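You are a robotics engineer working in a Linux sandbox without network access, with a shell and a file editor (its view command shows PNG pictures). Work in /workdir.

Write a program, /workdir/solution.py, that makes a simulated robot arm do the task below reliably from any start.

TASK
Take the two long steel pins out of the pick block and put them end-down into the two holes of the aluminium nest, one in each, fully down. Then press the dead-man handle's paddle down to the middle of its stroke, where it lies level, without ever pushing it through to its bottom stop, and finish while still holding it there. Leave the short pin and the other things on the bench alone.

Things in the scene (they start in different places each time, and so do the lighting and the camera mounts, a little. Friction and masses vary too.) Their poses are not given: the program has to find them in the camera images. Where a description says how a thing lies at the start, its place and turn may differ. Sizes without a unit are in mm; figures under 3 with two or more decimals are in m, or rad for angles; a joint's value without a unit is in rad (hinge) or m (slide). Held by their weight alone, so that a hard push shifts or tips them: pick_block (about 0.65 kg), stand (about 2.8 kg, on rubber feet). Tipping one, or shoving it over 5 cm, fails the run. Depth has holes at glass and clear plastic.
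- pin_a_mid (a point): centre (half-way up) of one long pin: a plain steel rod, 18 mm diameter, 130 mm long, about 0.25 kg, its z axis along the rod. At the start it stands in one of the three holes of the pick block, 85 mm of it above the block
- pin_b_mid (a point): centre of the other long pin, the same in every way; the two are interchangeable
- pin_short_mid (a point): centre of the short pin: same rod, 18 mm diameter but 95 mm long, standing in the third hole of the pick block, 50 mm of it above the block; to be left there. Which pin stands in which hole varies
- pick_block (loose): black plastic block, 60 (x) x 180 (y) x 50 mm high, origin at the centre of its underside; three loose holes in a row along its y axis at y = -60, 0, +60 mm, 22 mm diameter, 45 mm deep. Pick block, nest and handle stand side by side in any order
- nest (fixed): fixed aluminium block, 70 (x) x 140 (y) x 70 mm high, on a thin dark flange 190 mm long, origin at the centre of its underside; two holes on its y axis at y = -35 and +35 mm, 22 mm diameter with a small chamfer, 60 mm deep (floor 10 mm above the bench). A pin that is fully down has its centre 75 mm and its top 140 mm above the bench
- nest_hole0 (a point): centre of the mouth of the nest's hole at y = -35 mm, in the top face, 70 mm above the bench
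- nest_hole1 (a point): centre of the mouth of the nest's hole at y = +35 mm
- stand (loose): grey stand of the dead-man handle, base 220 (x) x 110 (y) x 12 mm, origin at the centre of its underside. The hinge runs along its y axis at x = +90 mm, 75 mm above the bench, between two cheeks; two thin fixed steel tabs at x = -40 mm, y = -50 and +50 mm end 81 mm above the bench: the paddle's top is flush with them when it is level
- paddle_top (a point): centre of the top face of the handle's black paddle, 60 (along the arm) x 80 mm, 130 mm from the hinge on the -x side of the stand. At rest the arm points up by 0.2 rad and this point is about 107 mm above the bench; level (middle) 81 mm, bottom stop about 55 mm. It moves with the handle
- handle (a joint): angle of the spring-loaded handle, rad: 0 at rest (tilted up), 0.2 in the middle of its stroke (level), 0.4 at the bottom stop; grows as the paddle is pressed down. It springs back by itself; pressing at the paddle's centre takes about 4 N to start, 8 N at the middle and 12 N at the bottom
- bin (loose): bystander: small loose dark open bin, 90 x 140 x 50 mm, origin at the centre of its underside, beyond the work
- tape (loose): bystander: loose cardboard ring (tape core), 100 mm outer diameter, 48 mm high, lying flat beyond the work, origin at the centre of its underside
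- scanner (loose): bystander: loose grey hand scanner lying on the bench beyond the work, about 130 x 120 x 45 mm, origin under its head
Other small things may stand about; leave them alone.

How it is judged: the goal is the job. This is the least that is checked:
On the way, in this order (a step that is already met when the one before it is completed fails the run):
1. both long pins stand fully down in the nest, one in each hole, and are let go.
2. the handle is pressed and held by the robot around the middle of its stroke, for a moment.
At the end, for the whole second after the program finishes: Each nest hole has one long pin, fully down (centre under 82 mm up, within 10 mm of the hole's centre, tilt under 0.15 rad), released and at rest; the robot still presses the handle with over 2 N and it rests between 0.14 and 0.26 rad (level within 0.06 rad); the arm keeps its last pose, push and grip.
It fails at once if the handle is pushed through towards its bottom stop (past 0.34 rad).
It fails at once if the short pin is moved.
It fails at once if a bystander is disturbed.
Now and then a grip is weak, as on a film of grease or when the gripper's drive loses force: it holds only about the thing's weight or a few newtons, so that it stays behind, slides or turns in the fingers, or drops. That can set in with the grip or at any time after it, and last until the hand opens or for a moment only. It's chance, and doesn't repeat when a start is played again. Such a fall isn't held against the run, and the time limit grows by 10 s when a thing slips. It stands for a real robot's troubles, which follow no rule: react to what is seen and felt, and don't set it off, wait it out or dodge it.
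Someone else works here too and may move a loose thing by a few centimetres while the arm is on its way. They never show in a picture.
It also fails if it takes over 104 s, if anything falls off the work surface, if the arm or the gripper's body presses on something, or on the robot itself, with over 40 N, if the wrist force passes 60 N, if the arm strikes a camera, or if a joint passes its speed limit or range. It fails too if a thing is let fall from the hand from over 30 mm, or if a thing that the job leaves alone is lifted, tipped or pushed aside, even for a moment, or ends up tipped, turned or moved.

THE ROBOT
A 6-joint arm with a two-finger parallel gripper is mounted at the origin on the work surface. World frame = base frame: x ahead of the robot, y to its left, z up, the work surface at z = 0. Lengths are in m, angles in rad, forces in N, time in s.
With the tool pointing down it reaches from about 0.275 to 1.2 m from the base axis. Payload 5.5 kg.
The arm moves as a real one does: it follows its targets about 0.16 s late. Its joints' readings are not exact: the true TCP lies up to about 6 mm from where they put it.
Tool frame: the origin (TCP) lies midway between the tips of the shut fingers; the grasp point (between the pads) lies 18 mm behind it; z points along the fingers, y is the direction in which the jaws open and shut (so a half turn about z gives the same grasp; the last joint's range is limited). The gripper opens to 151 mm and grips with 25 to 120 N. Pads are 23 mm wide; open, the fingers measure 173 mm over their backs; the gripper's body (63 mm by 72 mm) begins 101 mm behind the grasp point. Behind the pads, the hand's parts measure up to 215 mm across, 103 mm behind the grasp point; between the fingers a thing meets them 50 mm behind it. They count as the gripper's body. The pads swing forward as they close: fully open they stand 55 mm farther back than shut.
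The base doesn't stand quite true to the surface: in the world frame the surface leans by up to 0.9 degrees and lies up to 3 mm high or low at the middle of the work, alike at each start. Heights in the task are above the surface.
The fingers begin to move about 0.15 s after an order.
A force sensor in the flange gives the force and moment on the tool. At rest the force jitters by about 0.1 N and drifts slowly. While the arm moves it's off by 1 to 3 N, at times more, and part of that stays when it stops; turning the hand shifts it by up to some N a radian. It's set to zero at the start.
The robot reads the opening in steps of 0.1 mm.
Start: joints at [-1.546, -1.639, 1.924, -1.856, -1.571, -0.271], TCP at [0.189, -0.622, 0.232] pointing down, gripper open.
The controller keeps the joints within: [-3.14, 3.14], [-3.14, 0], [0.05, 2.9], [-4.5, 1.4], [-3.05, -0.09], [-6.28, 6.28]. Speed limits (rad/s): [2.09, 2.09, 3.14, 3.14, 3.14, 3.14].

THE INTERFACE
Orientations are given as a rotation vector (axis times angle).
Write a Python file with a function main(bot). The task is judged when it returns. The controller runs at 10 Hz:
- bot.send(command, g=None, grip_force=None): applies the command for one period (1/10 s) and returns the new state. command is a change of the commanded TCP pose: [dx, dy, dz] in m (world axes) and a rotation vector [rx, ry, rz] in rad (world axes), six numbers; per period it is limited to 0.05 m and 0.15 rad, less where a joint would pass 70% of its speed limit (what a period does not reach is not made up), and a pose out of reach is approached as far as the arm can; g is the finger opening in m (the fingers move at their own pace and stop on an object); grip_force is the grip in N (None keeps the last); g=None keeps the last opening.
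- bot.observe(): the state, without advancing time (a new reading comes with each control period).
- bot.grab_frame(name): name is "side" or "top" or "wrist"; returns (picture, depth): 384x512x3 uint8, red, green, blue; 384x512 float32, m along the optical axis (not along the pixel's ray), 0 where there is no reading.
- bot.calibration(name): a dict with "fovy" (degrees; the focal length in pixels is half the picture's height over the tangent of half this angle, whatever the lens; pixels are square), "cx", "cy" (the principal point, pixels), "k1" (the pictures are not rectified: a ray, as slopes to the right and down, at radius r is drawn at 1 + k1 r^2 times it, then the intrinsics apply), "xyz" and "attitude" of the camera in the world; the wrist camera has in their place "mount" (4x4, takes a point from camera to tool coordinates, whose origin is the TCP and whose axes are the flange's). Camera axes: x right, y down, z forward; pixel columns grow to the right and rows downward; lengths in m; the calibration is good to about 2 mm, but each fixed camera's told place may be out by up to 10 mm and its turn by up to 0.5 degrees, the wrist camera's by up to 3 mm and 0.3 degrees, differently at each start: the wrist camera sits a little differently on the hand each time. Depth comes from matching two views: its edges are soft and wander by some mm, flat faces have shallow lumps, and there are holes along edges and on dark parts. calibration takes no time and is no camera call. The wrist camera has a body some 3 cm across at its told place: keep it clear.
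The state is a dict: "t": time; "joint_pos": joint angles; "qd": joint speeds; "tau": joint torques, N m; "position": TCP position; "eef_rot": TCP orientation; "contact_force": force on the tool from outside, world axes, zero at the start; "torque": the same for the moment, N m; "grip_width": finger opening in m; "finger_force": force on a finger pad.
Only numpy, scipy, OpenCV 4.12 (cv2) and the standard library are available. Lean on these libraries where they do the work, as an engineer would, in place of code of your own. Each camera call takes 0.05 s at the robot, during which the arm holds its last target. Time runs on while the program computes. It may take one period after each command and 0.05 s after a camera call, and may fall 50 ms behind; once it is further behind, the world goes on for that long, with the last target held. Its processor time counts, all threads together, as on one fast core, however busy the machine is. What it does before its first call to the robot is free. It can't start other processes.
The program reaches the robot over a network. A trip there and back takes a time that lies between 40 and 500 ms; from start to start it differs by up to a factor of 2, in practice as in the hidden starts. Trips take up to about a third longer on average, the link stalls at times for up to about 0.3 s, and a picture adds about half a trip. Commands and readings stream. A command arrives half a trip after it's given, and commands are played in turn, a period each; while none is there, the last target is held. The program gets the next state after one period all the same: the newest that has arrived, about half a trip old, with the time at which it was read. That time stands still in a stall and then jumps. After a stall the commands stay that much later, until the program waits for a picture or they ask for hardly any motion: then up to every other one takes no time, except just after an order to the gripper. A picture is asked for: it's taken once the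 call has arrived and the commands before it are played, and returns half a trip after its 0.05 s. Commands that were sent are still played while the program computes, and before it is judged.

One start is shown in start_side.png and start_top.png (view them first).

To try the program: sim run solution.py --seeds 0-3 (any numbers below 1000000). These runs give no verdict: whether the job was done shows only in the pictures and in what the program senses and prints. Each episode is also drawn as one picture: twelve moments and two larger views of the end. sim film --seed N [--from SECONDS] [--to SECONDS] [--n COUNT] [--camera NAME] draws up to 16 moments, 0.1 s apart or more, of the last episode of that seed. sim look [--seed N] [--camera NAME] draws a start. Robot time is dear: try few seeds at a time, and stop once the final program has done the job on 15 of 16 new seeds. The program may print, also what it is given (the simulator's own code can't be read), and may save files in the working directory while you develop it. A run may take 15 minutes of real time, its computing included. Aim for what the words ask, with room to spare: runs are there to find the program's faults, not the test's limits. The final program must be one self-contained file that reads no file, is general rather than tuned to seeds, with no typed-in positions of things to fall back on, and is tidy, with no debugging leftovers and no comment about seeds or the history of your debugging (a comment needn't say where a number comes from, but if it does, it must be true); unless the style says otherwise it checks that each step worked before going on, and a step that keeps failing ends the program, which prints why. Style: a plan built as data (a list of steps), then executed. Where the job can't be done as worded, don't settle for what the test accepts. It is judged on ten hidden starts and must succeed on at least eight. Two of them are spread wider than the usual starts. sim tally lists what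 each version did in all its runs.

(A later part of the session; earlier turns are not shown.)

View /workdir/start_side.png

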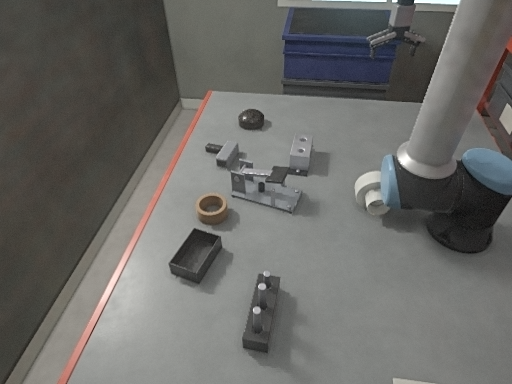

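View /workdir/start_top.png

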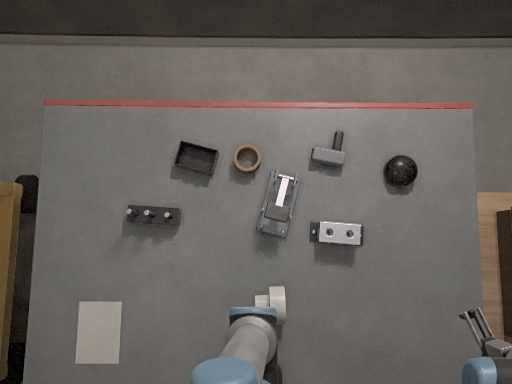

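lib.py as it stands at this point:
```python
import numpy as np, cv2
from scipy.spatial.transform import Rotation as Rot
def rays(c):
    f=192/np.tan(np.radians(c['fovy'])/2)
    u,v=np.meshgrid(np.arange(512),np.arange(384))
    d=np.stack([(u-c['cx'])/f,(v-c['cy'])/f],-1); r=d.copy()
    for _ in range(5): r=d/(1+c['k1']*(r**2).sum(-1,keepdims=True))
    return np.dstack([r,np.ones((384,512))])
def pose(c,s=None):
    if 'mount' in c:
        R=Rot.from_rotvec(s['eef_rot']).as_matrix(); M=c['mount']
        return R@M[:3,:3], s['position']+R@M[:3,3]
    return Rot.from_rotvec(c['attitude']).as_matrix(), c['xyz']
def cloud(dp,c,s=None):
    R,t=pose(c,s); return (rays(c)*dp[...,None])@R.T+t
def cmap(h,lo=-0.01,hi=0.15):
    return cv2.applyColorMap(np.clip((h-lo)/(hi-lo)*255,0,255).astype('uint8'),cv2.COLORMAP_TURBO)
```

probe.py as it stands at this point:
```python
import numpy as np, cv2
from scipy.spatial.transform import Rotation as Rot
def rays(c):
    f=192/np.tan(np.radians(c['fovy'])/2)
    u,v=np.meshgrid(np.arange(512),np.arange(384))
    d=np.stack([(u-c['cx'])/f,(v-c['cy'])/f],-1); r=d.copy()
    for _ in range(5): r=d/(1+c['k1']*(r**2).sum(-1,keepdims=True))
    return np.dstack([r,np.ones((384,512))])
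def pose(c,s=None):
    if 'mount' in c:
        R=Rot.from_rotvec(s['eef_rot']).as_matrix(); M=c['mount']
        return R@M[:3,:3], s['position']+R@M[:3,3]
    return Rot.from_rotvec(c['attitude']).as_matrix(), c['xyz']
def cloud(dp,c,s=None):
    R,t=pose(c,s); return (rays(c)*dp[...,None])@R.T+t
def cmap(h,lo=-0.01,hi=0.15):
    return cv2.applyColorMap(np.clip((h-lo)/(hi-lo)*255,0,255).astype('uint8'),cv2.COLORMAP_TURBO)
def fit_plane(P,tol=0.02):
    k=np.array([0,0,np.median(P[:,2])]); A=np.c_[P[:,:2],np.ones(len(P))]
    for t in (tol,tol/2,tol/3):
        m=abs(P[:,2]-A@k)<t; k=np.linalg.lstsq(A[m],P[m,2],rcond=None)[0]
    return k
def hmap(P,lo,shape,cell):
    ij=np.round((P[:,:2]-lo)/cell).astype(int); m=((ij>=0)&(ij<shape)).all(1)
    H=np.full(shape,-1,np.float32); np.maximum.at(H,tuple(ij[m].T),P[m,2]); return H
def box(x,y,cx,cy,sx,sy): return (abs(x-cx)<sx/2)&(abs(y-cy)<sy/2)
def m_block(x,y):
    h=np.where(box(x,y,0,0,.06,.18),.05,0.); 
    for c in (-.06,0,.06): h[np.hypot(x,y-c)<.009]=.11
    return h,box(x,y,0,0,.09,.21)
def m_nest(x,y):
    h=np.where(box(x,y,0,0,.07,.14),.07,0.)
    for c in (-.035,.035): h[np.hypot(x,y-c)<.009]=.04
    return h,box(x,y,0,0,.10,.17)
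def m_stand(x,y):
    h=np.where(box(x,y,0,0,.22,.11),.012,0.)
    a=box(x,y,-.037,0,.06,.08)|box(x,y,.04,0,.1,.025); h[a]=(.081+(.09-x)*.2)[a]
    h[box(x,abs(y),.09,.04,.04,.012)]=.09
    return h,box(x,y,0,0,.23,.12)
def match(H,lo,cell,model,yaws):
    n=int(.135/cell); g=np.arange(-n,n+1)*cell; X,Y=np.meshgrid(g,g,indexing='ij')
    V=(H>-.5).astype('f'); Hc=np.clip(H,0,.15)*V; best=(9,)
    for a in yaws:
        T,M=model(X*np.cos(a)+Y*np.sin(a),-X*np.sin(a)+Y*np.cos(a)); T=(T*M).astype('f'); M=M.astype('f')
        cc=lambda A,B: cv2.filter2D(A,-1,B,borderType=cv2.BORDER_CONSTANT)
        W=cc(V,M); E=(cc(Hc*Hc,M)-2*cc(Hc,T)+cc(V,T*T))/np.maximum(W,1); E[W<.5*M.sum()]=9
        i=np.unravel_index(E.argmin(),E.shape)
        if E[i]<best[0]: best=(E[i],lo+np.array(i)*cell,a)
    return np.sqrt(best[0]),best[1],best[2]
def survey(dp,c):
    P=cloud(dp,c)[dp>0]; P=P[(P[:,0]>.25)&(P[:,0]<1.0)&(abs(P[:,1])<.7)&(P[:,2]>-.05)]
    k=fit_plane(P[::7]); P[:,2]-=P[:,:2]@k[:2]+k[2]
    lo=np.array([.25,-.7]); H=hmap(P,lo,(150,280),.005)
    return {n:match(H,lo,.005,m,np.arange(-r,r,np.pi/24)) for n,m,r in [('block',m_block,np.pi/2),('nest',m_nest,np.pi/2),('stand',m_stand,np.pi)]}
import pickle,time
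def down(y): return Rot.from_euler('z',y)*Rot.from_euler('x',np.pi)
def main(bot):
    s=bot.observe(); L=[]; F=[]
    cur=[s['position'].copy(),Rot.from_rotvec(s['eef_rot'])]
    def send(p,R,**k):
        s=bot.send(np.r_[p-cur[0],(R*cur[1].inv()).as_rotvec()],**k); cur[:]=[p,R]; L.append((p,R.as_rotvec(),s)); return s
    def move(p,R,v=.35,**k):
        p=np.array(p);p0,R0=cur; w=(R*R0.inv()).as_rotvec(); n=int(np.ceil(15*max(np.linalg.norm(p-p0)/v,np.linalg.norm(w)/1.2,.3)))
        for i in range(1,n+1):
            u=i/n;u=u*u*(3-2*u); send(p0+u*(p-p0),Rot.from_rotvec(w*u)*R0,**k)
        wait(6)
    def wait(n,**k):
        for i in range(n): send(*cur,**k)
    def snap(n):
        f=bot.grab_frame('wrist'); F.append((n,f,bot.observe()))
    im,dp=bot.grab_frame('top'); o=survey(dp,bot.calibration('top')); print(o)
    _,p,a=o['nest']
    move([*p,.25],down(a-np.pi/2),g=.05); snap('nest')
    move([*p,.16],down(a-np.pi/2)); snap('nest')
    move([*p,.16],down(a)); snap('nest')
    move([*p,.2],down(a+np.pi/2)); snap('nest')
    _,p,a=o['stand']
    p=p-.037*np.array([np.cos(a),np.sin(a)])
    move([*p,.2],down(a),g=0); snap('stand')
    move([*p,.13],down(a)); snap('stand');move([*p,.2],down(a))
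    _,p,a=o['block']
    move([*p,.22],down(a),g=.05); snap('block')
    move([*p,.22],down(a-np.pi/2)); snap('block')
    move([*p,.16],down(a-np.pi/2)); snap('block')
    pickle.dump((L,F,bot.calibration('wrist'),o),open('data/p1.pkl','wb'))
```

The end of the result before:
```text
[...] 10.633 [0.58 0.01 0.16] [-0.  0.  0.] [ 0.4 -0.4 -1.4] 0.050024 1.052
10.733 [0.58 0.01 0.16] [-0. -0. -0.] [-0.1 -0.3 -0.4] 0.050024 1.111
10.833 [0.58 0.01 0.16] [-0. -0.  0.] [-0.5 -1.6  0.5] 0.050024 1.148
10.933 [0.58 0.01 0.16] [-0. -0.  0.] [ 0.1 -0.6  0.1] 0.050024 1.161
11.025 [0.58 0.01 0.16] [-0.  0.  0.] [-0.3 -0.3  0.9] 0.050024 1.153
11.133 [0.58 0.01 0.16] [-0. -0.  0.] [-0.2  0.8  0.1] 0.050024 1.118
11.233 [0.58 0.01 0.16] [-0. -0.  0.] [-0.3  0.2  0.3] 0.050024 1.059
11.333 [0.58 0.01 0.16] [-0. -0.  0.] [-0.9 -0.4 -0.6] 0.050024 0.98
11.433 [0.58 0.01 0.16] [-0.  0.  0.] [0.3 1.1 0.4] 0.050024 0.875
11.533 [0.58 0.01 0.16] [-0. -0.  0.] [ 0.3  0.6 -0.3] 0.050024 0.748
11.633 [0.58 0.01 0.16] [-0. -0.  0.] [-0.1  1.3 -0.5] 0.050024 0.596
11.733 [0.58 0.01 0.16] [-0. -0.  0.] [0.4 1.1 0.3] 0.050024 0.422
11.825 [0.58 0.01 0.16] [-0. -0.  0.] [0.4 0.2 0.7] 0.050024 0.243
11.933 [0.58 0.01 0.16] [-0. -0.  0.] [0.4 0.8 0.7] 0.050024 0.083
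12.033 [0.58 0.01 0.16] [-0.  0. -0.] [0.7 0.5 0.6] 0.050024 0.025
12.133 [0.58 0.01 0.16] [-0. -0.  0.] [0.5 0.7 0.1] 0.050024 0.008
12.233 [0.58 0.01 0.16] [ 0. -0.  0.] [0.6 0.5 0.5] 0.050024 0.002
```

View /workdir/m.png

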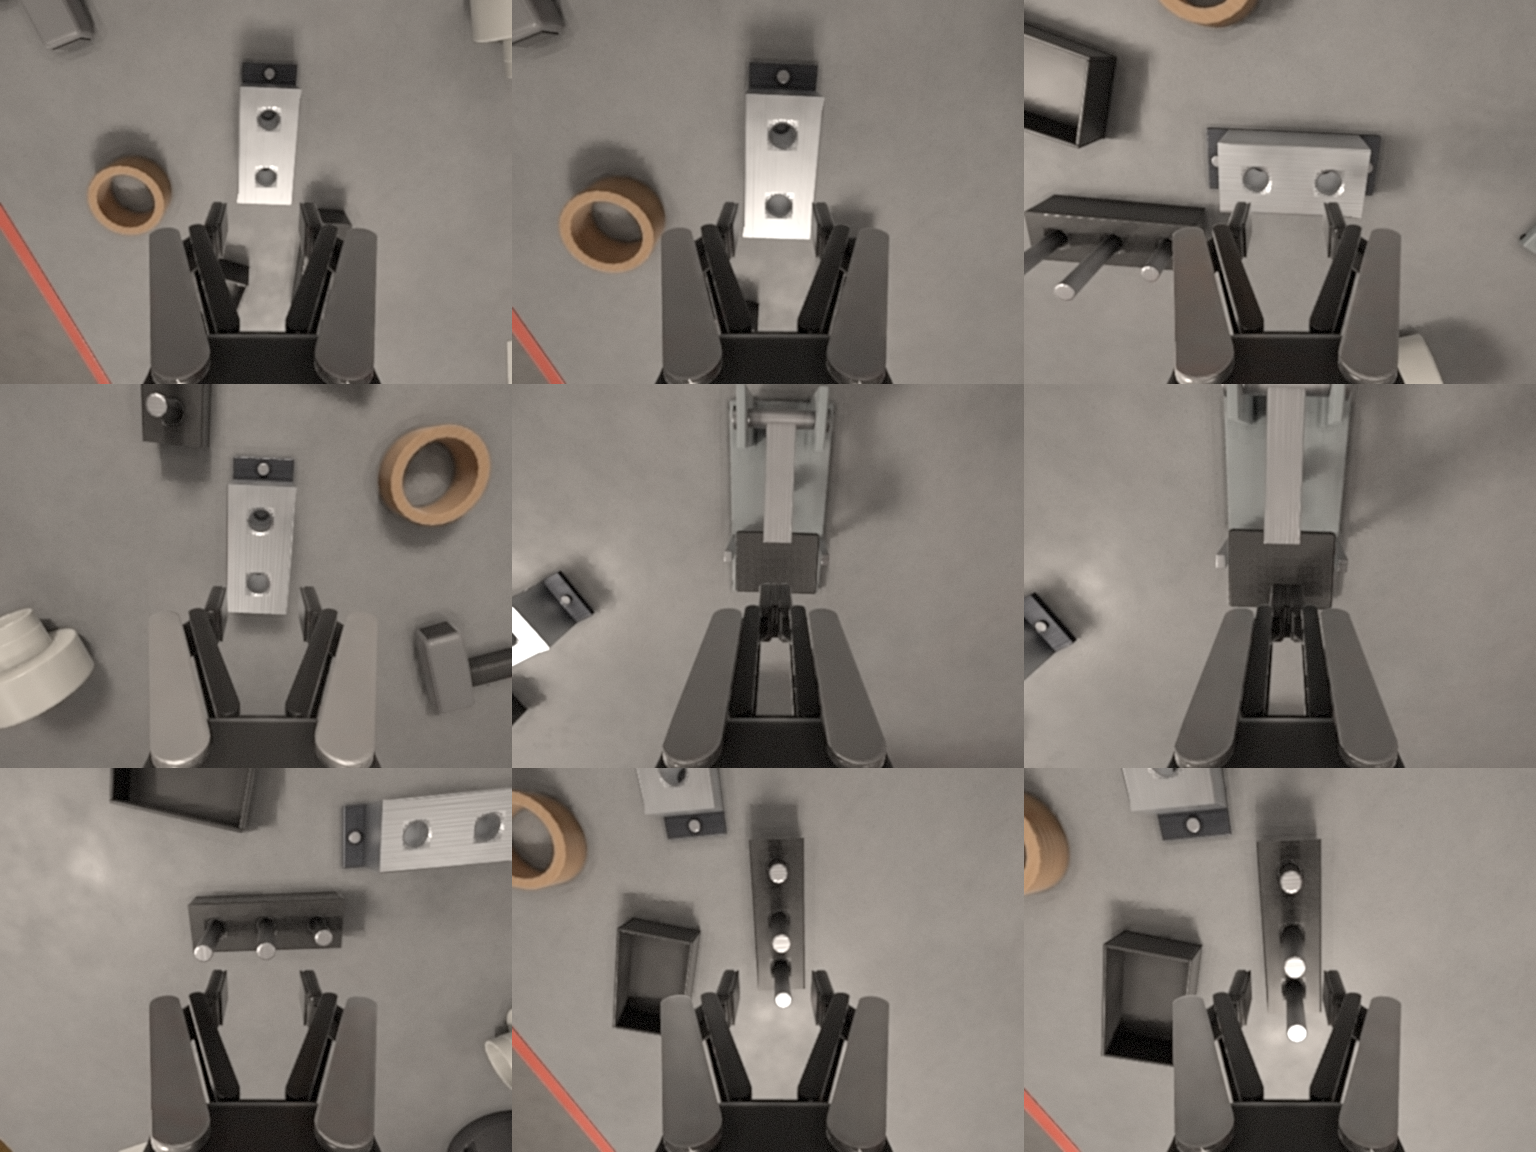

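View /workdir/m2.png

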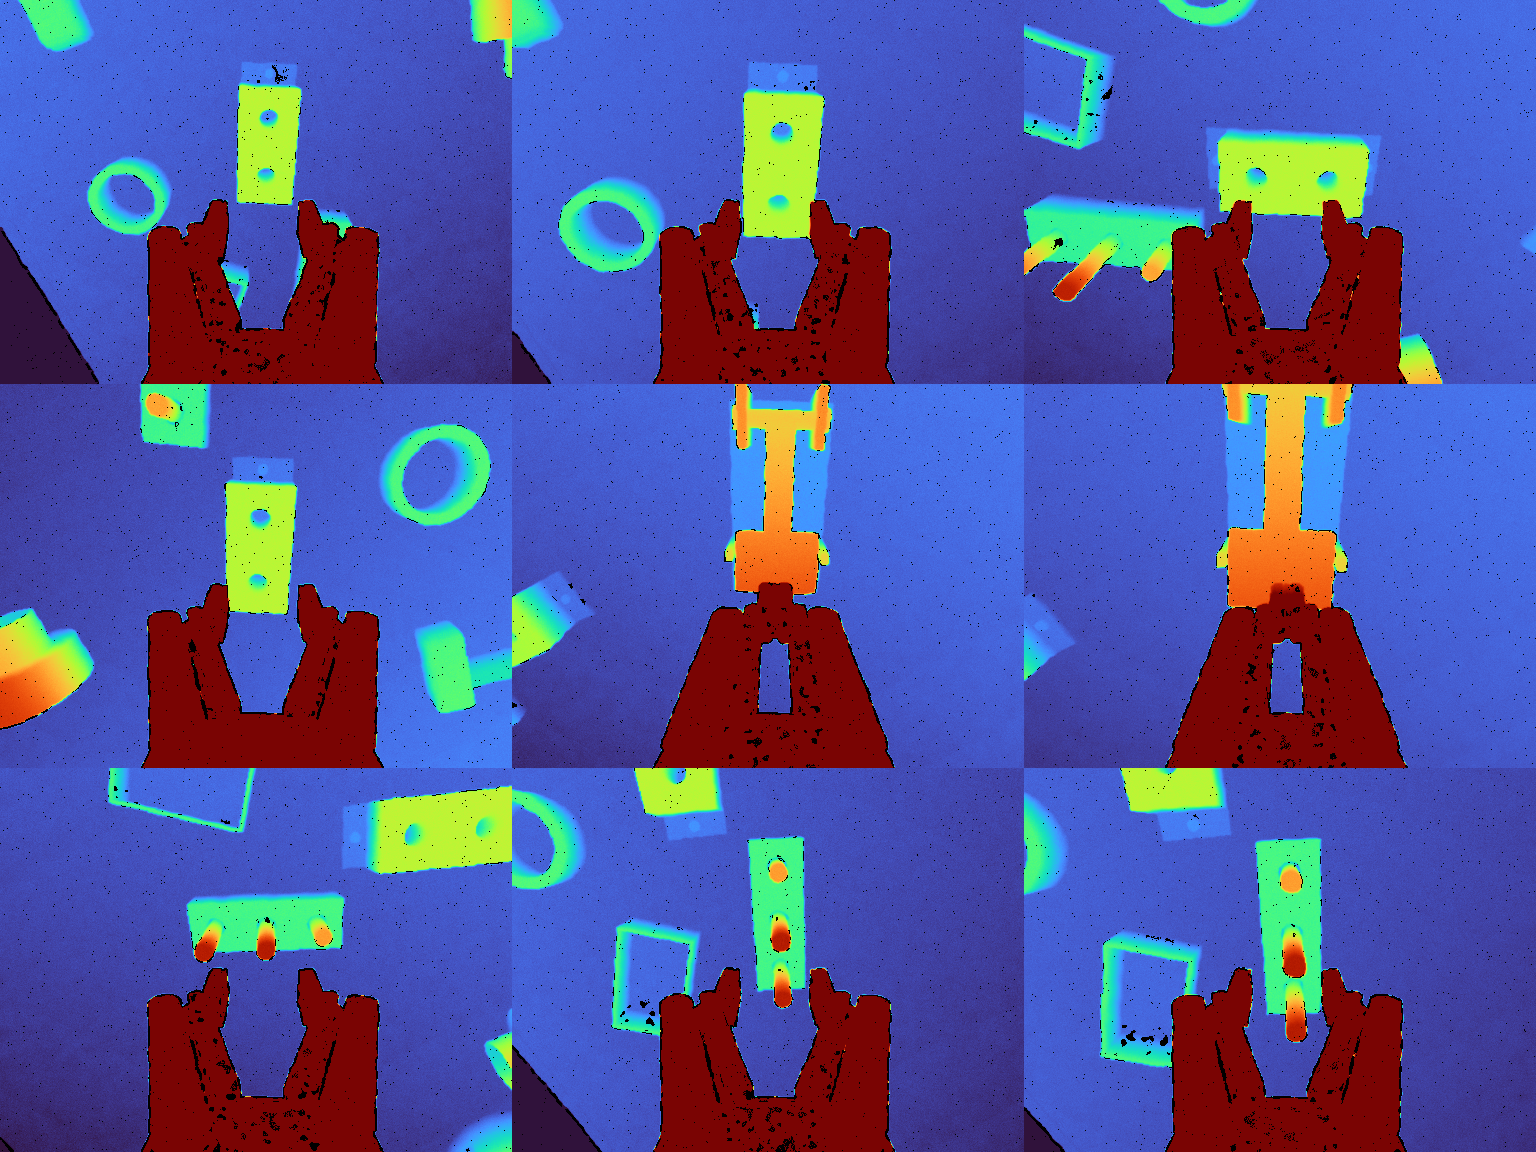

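```bash
cd /workdir; python3 -c "
from lib import *
exec(open('coarse.py').read())
import pickle
L,F,c,o=pickle.load(open('data/p1.pkl','rb'))
for i,(n,(im,dp),s) in enumerate(F):
  P=cloud(dp,c,s); k=fit_plane(P[(dp>0)&(abs(P[...,2])<.03)]); h=P[...,2]-P[...,:2]@k[:2]-k[2]
  if n=='nest':
    m=(abs(h-.07)<.003)&(dp>0)&(np.hypot(*(P[...,:2]-o['nest'][1]).T).T<.09); r=cv2.minAreaRect((P[m][:,:2]*1000).astype('f')); print(r,np.median(h[m]),h[m].std())
  if n=='block':
    for H in (.135,.1):
      m=(abs(h-H)<.003)&(dp>0); N,lab,st,_=cv2.connectedComponentsWithStats(m.astype('uint8'))
      for j in range(1,N):
        if st[j,4]>80: print(H,st[j,4],(P[lab==j].mean(0)*1000).round(1),np.median(h[lab==j]).round(4))
r=[]
for i in (1,2,8):
  n,(im,dp),s=F[i]; P=cloud(dp,c,s); cm=cmap(P[...,2]); cm[dp==0]=0
  x0,y0={1:(205,80),2:(195,100),8:(205,130)}[i]
  r.append(cv2.resize(np.vstack([im[y0:y0+160,x0:x0+130,::-1],cm[y0:y0+160,x0:x0+130]]),None,fx=4,fy=4,interpolation=0))
cv2.imwrite('m.png',np.hstack(r))
"
cat lib.py coarse.py > probe.py; cat >> probe.py <<'E'
import pickle,time
def down(y): return Rot.from_euler('z',y)*Rot.from_euler('x',np.pi)
def main(bot):
    s=bot.observe(); L=[]; F=[]; c=bot.calibration('wrist')
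    cur=[s['position'].copy(),Rot.from_rotvec(s['eef_rot'])]
    def send(p,R,**k):
        s=bot.send(np.r_[p-cur[0],(R*cur[1].inv()).as_rotvec()],**k); cur[:]=[p,R]; L.append((p,R.as_rotvec(),s)); return s
    def move(p,R,v=.35,**k):
        p=np.array(p);p0,R0=cur; w=(R*R0.inv()).as_rotvec(); n=int(np.ceil(15*max(np.linalg.norm(p-p0)/v,np.linalg.norm(w)/1.2,.3)))
        for i in range(1,n+1):
            u=i/n;u=u*u*(3-2*u); send(p0+u*(p-p0),Rot.from_rotvec(w*u)*R0,**k)
        wait(5)
    def wait(n,**k):
        for i in range(n): send(*cur,**k)
    def snap(n):
        f=bot.grab_frame('wrist'); F.append((n,f,bot.observe())); return f[1]
    def touch(zmin,lim=6):
        f0=L[-1][2]['contact_force']
        while cur[0][2]>zmin:
            s=send(cur[0]-[0,0,.0004],cur[1]); f=s['contact_force']-f0; print(round(cur[0][2],4),round(s['position'][2],4),f.round(1))
            if f[2]>lim: break
        for i in range(5):
            s=send(*cur); print(round(cur[0][2],4),round(s['position'][2],4),(s['contact_force']-f0).round(1))
    p=np.array([.555,.22]); a=-.39-np.pi/2
    move([*p,.17],down(a),g=.05); dp=snap('block')
    P=cloud(dp,c,bot.observe()); k=fit_plane(P[(dp>0)&(abs(P[...,2])<.03)]); h=P[...,2]-P[...,:2]@k[:2]-k[2]
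    m=(abs(h-.135)<.003)&(dp>0)&(np.hypot(*(P[...,:2]-p).T).T<.03); top=P[m].mean(0); print(top)
    move(top-[0,0,.05],down(a),v=.15); snap('pre')
    for i in range(10):
        s=send(*cur,g=0,grip_force=40); print(s['grip_width'],s['finger_force'],s['contact_force'].round(1))
    snap('grip')
    move(top+[0,0,.0],down(a),v=.15); snap('lift'); print(L[-1][2])
    move(top+[0,0,.1],down(a),v=.15); snap('lift')
    a=-.26-np.pi/2
    move([.58,.01,.22],down(a)); snap('hover')
    move([.58,.01,.157],down(a)); snap('hover')
    touch(.14)
    snap('touch')
    move([.58,.01,.17],down(a))
    move([.58,.01,.2],down(a+np.pi/2)); snap('hover')
    pickle.dump((L,F,c,None),open('data/p2.pkl','wb'))
E
sim run probe.py --seeds 2
python3 -c "
from lib import *
import pickle
L,F,c,o=pickle.load(open('data/p2.pkl','rb'))
A=[]
for n,(im,dp),s in F[1:]:
  P=cloud(dp,c,s); 
  cm=cmap(P[...,2]-s['position'][2],-.1,.07); cm[dp==0]=0; A.append(cv2.resize(np.vstack([im[130:330,200:328,::-1],cm[130:330,200:328]]),None,fx=3,fy=3,interpolation=0))
cv2.imwrite('m2.png',np.hstack([A[i] for i in (0,2,3,4,5)]))
"
```

View /workdir/m.png

View /workdir/m2.png

```text
((570.53271484375, 11.976112365722656), (146.321533203125, 76.66752624511719), 73.3326644897461) 0.06972470810377689 0.0008668216687386636
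((593.2462768554688, 2.5447845458984375), (139.60195922851562, 111.2865982055664), 72.5221176147461) 0.06976153807725813 0.0007702474643196703
((572.1452026367188, 5.717399597167969), (139.5318603515625, 70.38682556152344), 72.68770599365234) 0.06957669131041982 0.0007742606321190969
((588.5526733398438, 0.3858795166015625), (139.85301208496094, 97.84705352783203), 73.03680419921875) 0.06974997544016964 0.0008011488864020537
0.135 222 [547.9 219.1 138.4] 0.1344
0.135 217 [568.7 274.2 137.9] 0.1343
0.1 189 [527.6 162.9 104. ] 0.0995
0.135 230 [548.  220.4 138.3] 0.1344
0.135 178 [569.1 276.7 137.8] 0.1344
0.1 228 [527.8 164.6 103.8] 0.0995
0.135 351 [547.9 220.9 138.4] 0.1346
0.135 270 [569.2 276.6 137.9] 0.1344
0.1 330 [527.6 165.  103.8] 0.0995
seed 2: ran (20.22 s, 0.45 s of it while the program computed)
  peaks (forces smoothed over 0.04 s; joint_speed as a share of its limit): {'wrist_N': 13.12, 'joint_speed': 0.4}
  printed:
    [0.54838321 0.22063706 0.13836287]
    0.050024 0.0 [-0.1 -1.8 -0.2]
    0.050024 0.0 [-0.1 -1.6 -0. ]
    0.042328 0.0 [-0.  -1.4 -0.2]
    0.026416 0.0 [-0.3 -1.2 -0.1]
    0.016016 40.297437300905585 [-0.7 -1.4  3.2]
    0.016016 40.2237957296893 [-0.1 -1.5  3.3]
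    0.016016 40.22261575330049 [ 0.4 -1.5  3.4]
    0.016016 40.221354849636555 [ 0.1 -1.3  3.3]
    0.016016 40.2206105645746 [ 0.3 -1.2  3.4]
    0.016016 40.22126062307507 [ 0.1 -1.8  3.4]
    {'t': 8.9667, 'joint_pos': array([ 0.08373151, -1.68080192,  2.13872242, -2.02819774, -1.57080661,
            2.04452325]), 'qd': array([-0.00082174, -0.00077213, -0.00125595,  0.00126009,  0.00049824,
           -0.00033449]), 'tau': array([ 4.01577890e-01, -3.57805434e+01, -4.60224170e+01, -4.86135285e+00,
            2.18250193e-02, -1.50734496e-02]), 'position': array([0.54813678, 0.2206115 , 0.13804062]), 'eef_rot': array([ 1.74864949e+00, -2.60939578e+00, -3.81495665e-04]), 'contact_force': array([ 0.00729518, -1.22676161, -3.655985  ]), 'torque': array([ 0.01186093, -0.06546469,  0.01427096]), 'finger_force': 39.689715234562755, 'grip_width': 0.016016}
    0.1566 0.1567 [ 0.2 -0.3 -0.4]
    0.1562 0.1567 [ 0.1 -0.  -0.2]
    0.1558 0.1564 [0.4 0.1 0.2]
    0.1554 0.1561 [ 0.3  0.  -0.3]
    0.155 0.1557 [0.2 0.5 0.8]
    0.1546 0.1556 [-0.9  0.5  6.8]
    0.1546 0.1555 [-2.5  0.8 10.9]
    0.1546 0.1555 [-2.6  1.6 14.6]
    0.1546 0.1555 [-2.9  1.3 15.2]
    0.1546 0.1555 [-2.9  1.1 15.2]
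    0.1546 0.1555 [-2.8  1.3 15.4]
seed 2 drawn, picture: /workdir/pics/film_4_2.png
1 run
```

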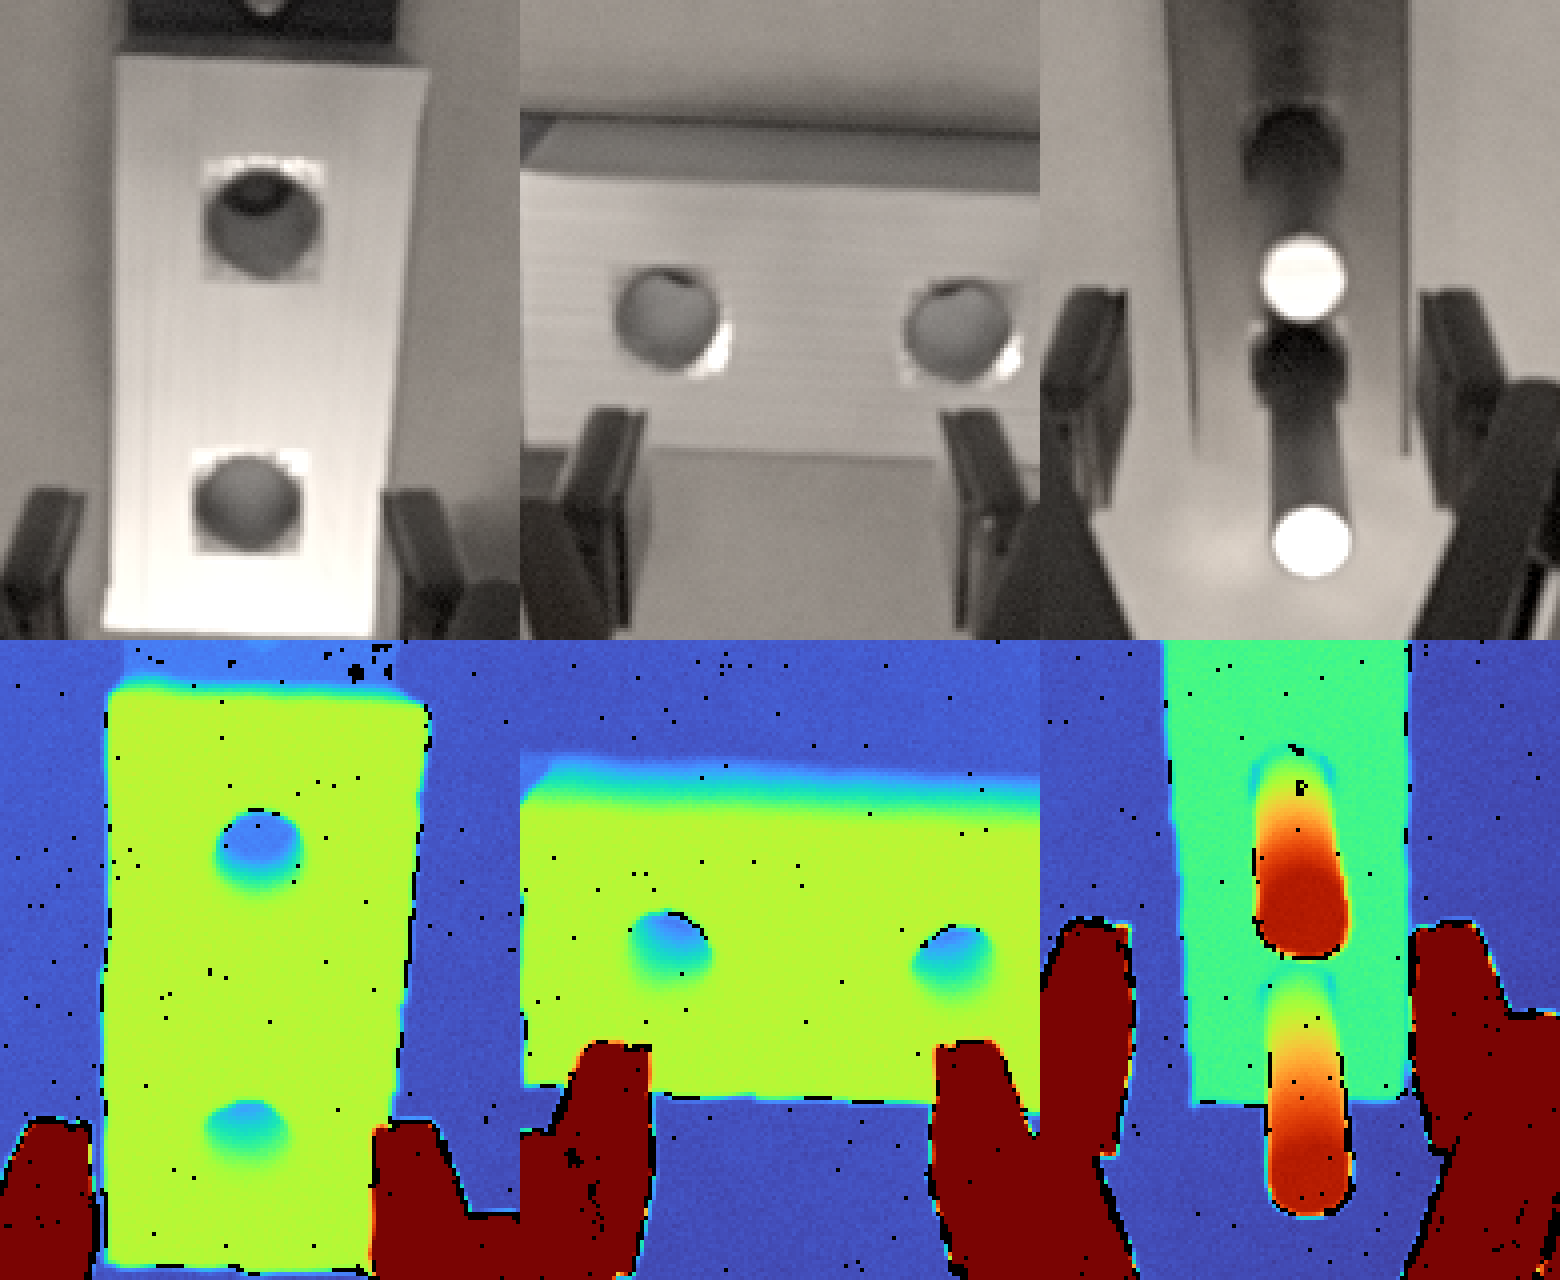

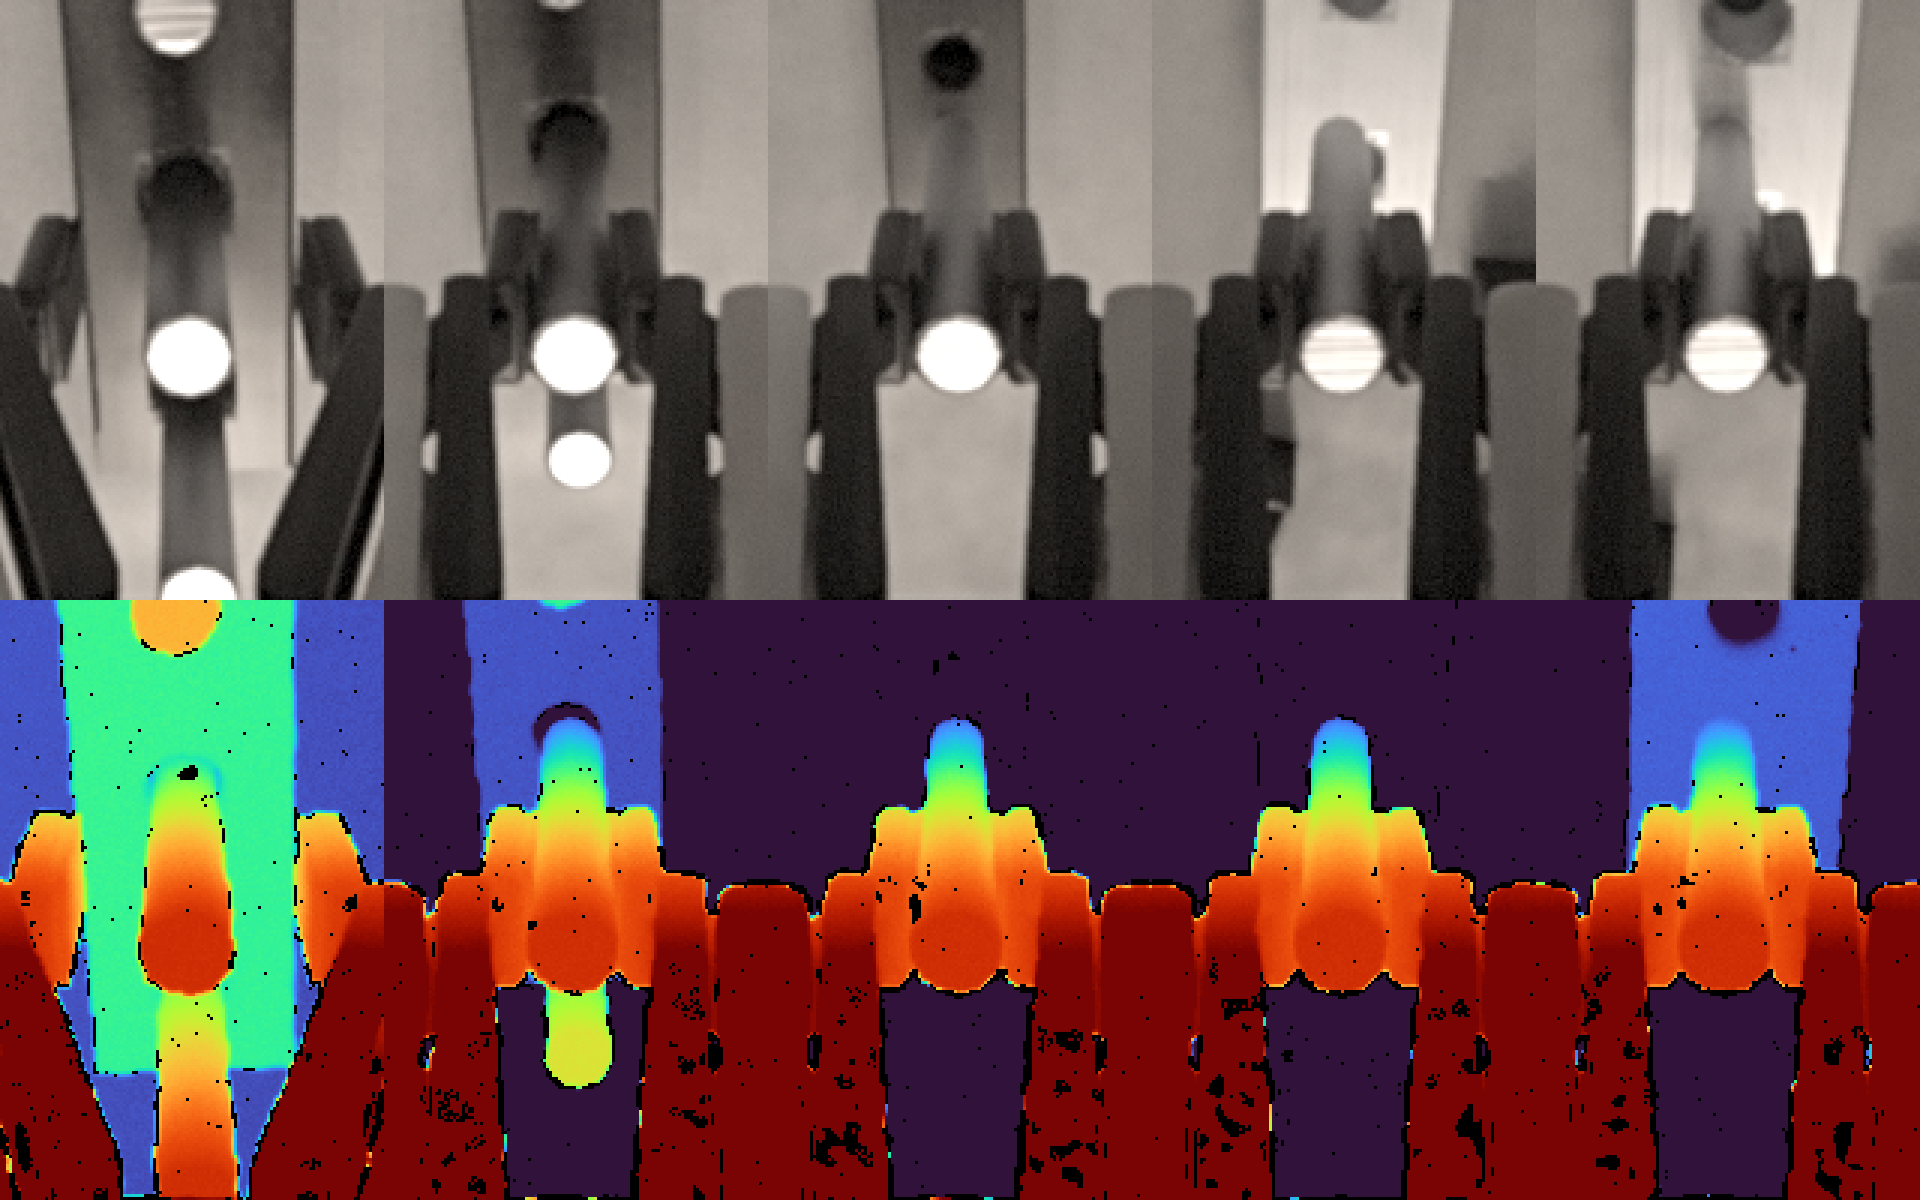

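```bash
cd /workdir; cat > t1.py <<'E'
from lib import *
exec(open('coarse.py').read())
import pickle,time
from scipy.optimize import least_squares
L,F,c,o=pickle.load(open('data/p2.pkl','rb'))
L1,F1,_,o=pickle.load(open('data/p1.pkl','rb'))
M=c['mount']
for n,(im,dp),s in F[1:]:
    T=((rays(c)*dp[...,None])@M[:3,:3].T+M[:3,3])
    Q=T[dp>0]
    A=Q[(abs(Q[:,1])<.012)&(Q[:,2]>.003)&(Q[:,2]<.07)&(abs(Q[:,0])<.02)]
    def res(p,A): 
        d=(A[:,0]-p[0])*np.cos(p[2])-A[:,2]*np.sin(p[2]); return np.hypot(d,A[:,1]-p[1]-p[3]*A[:,2])-.009
    r=least_squares(res,[0,0,0,0],args=(A,),loss='cauchy',f_scale=.0005,x_scale=[1,1,20,20]); p=r.x
    B=Q[(abs(Q[:,1]-p[1])<.006)&(Q[:,2]>-.042)&(Q[:,2]<.07)&(abs(Q[:,0])<.02)]
    r2=least_squares(res,p,args=(np.r_[A,B],),loss='cauchy',f_scale=.0005,x_scale=[1,1,20,20]);
    I=Q[(abs(res(r2.x,Q))<.001)&(Q[:,2]<.12)&(Q[:,2]>-.06)]
    cap=T[(im.min(2)>200)&(abs(T[...,2]+.05)<.004)&(dp>0)]
    print(n,len(A),(p*1000).round(1),(r2.x*1000).round(1),np.percentile(I[:,2]*1000,[0,1,95,98,99,100]).round(1),(cap.mean(0)*1000).round(1),np.median(abs(r2.fun)).round(5))
def sdf(x,y):
    return np.maximum(np.maximum(abs(x)-.035,abs(y)-.07),.0115-np.hypot(x,abs(y)-.035))
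for n,(im,dp),s in F1[:4]+F[5:]:
    t=time.time()
    P=cloud(dp,c,s); k=fit_plane(P[(dp>0)&(abs(P[...,2])<.03)][::9]); P=P[dp>0]; h=P[:,2]-P[:,:2]@k[:2]-k[2]
    R,e=pose(c,s); he=e[2]-e[:2]@k[:2]-k[2]
    X=e[:2]+(P[:,:2]-e[:2])*((he-.07)/(he-h))[:,None]
    on=abs(h-.07)<.003; X[on]=P[on,:2]; m=h<.073; X=X[m]; on=on[m]
    p=np.array([.58,.01,-.26])
    def sd(p,X):
        d=X-p[:2]; return sdf(d[:,0]*np.cos(p[2])+d[:,1]*np.sin(p[2]),-d[:,0]*np.sin(p[2])+d[:,1]*np.cos(p[2]))
    for sg in (.006,.002,.001):
        m=abs(sd(p,X))<4*sg; st=max(1,m.sum()//4000); x=X[m][::st]; l=on[m][::st]
        p=least_squares(lambda p:.5-.5*np.tanh(sd(p,x)/sg)-l,p,x_scale=[.001,.001,.02],max_nfev=12).x
    print(n,(p*1000).round(1),round(time.time()-t,2))
print([ (n,s['t']) for n,_,s in F1])
for i in (0,4):
    n,(im,dp),s=F1[i]; T=((rays(c)*dp[...,None])@M[:3,:3].T+M[:3,3])[dp>0]
    print(s['grip_width'])
    for z in np.arange(.005,-.13,-.01):
        A=T[abs(T[:,2]-z)<.005]; A=A[abs(A[:,1])<.11]
        if len(A)>20: print(round(z,3),len(A),np.percentile(A[:,0],98).round(3),np.percentile(abs(A[:,1]),[1,99]).round(3),A[:,2].max().round(4))
E
OMP_NUM_THREADS=1 python3 t1.py
```

```text
pre 1001 [-1.9  0.1 31.1 -2.8] [-1.3  0.1  3.6 -8.5] [-51.6 -50.6  37.8  41.4  46.6  53.3] [-15.8   1.3 -50. ] 0.0005
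grip 907 [-1.8  0.6 35.8 -2. ] [-1.2  0.7 12.3 -4.4] [-51.3 -50.5  37.8  41.9  43.7  55.6] [-15.9   1.8 -49.6] 0.00044
lift 576 [-1.5  0.8 10.  -3.4] [-1.3  0.8  5.8 -1.7] [-51.3 -50.2  68.3  79.1  92.1 119.5] [ -1.5   1.2 -49.7] 0.00022
lift 545 [-1.5  0.2  5.   7.6] [-1.4  0.5  1.9  0.5] [-51.1 -50.3  61.5  69.4  73.6 108. ] [ -1.7   1.1 -49.7] 0.00021
hover 555 [-1.7  0.6 10.   4.2] [-1.4  0.7  3.  -0.4] [-51.1 -50.1  64.1  71.3  74.8 118.9] [ -1.9   1.1 -49.7] 0.00021
hover 589 [-1.4  0.5  4.3  2.7] [-1.3  0.6  2.4  1. ] [-50.7 -50.   74.8  79.8  81.   82.1] [ -1.7   1.1 -49.8] 0.00024
touch 562 [-1.4  0.5  5.3 14.5] [-1.3  0.7  2.9 10.1] [-51.6 -50.3  73.3  78.2  79.5  82.1] [ -1.8   0.9 -49.9] 0.00021
hover 574 [-1.6  0.8 13.   1.6] [-1.3  0.9  6.6 -3.2] [-50.8 -50.1  64.4  71.9  77.3 115.1] [  3.5  -5.1 -49.8] 0.00023
nest [ 573.4    7.8 -303. ] 0.21
nest [ 573.2    8.2 -298.1] 1.06
nest [ 572.8    6.1 -304.3] 0.49
nest [ 574.5    5.3 -304.9] 0.79
hover [ 573.8    8.4 -310.4] 0.19
hover [ 573.5    8.5 -302. ] 0.2
touch [ 573.8    8.4 -304.5] 0.88
hover [ 573.     5.7 -303.1] 0.68
[('nest', 8.325), ('nest', 9.6167), ('nest', 12.4667), ('nest', 15.2667), ('stand', 18.7833), ('stand', 20.075), ('block', 24.475), ('block', 27.325), ('block', 28.6833)]
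0.050024
0.005 39 0.006 [0.025 0.097] 0.0093
-0.005 75 0.011 [0.025 0.084] -0.0
-0.015 254 0.011 [0.024 0.067] -0.0101
-0.025 350 0.011 [0.024 0.072] -0.02
-0.035 470 0.011 [0.024 0.066] -0.03
-0.045 848 0.012 [0.025 0.062] -0.04
-0.055 549 0.014 [0.026 0.064] -0.05
-0.065 1081 0.019 [0.025 0.06 ] -0.06
-0.075 1225 0.019 [0.022 0.058] -0.07
-0.085 1472 0.02 [0.019 0.055] -0.08
-0.095 1704 0.019 [0.016 0.052] -0.09
-0.105 2020 0.019 [0.012 0.047] -0.1
-0.115 2259 0.02 [0.009 0.044] -0.11
-0.125 3029 0.02 [0.001 0.041] -0.12
0.0
0.005 33 0.007 [0.    0.064] 0.01
-0.005 118 0.011 [0.    0.078] -0.0001
-0.015 214 0.011 [0.    0.042] -0.0101
-0.025 230 0.011 [0.   0.04] -0.02
-0.035 522 0.011 [0.    0.039] -0.03
-0.045 908 0.012 [0.002 0.037] -0.04
-0.055 437 0.016 [0.008 0.039] -0.05
-0.065 772 0.019 [0.008 0.037] -0.06
-0.075 1081 0.019 [0.008 0.036] -0.07
-0.085 1212 0.02 [0.008 0.034] -0.08
-0.095 1455 0.02 [0.008 0.035] -0.09
-0.105 1811 0.02 [0.008 0.033] -0.1
-0.115 2176 0.02 [0.008 0.034] -0.11
-0.125 2932 0.02 [0.001 0.034] -0.12
```

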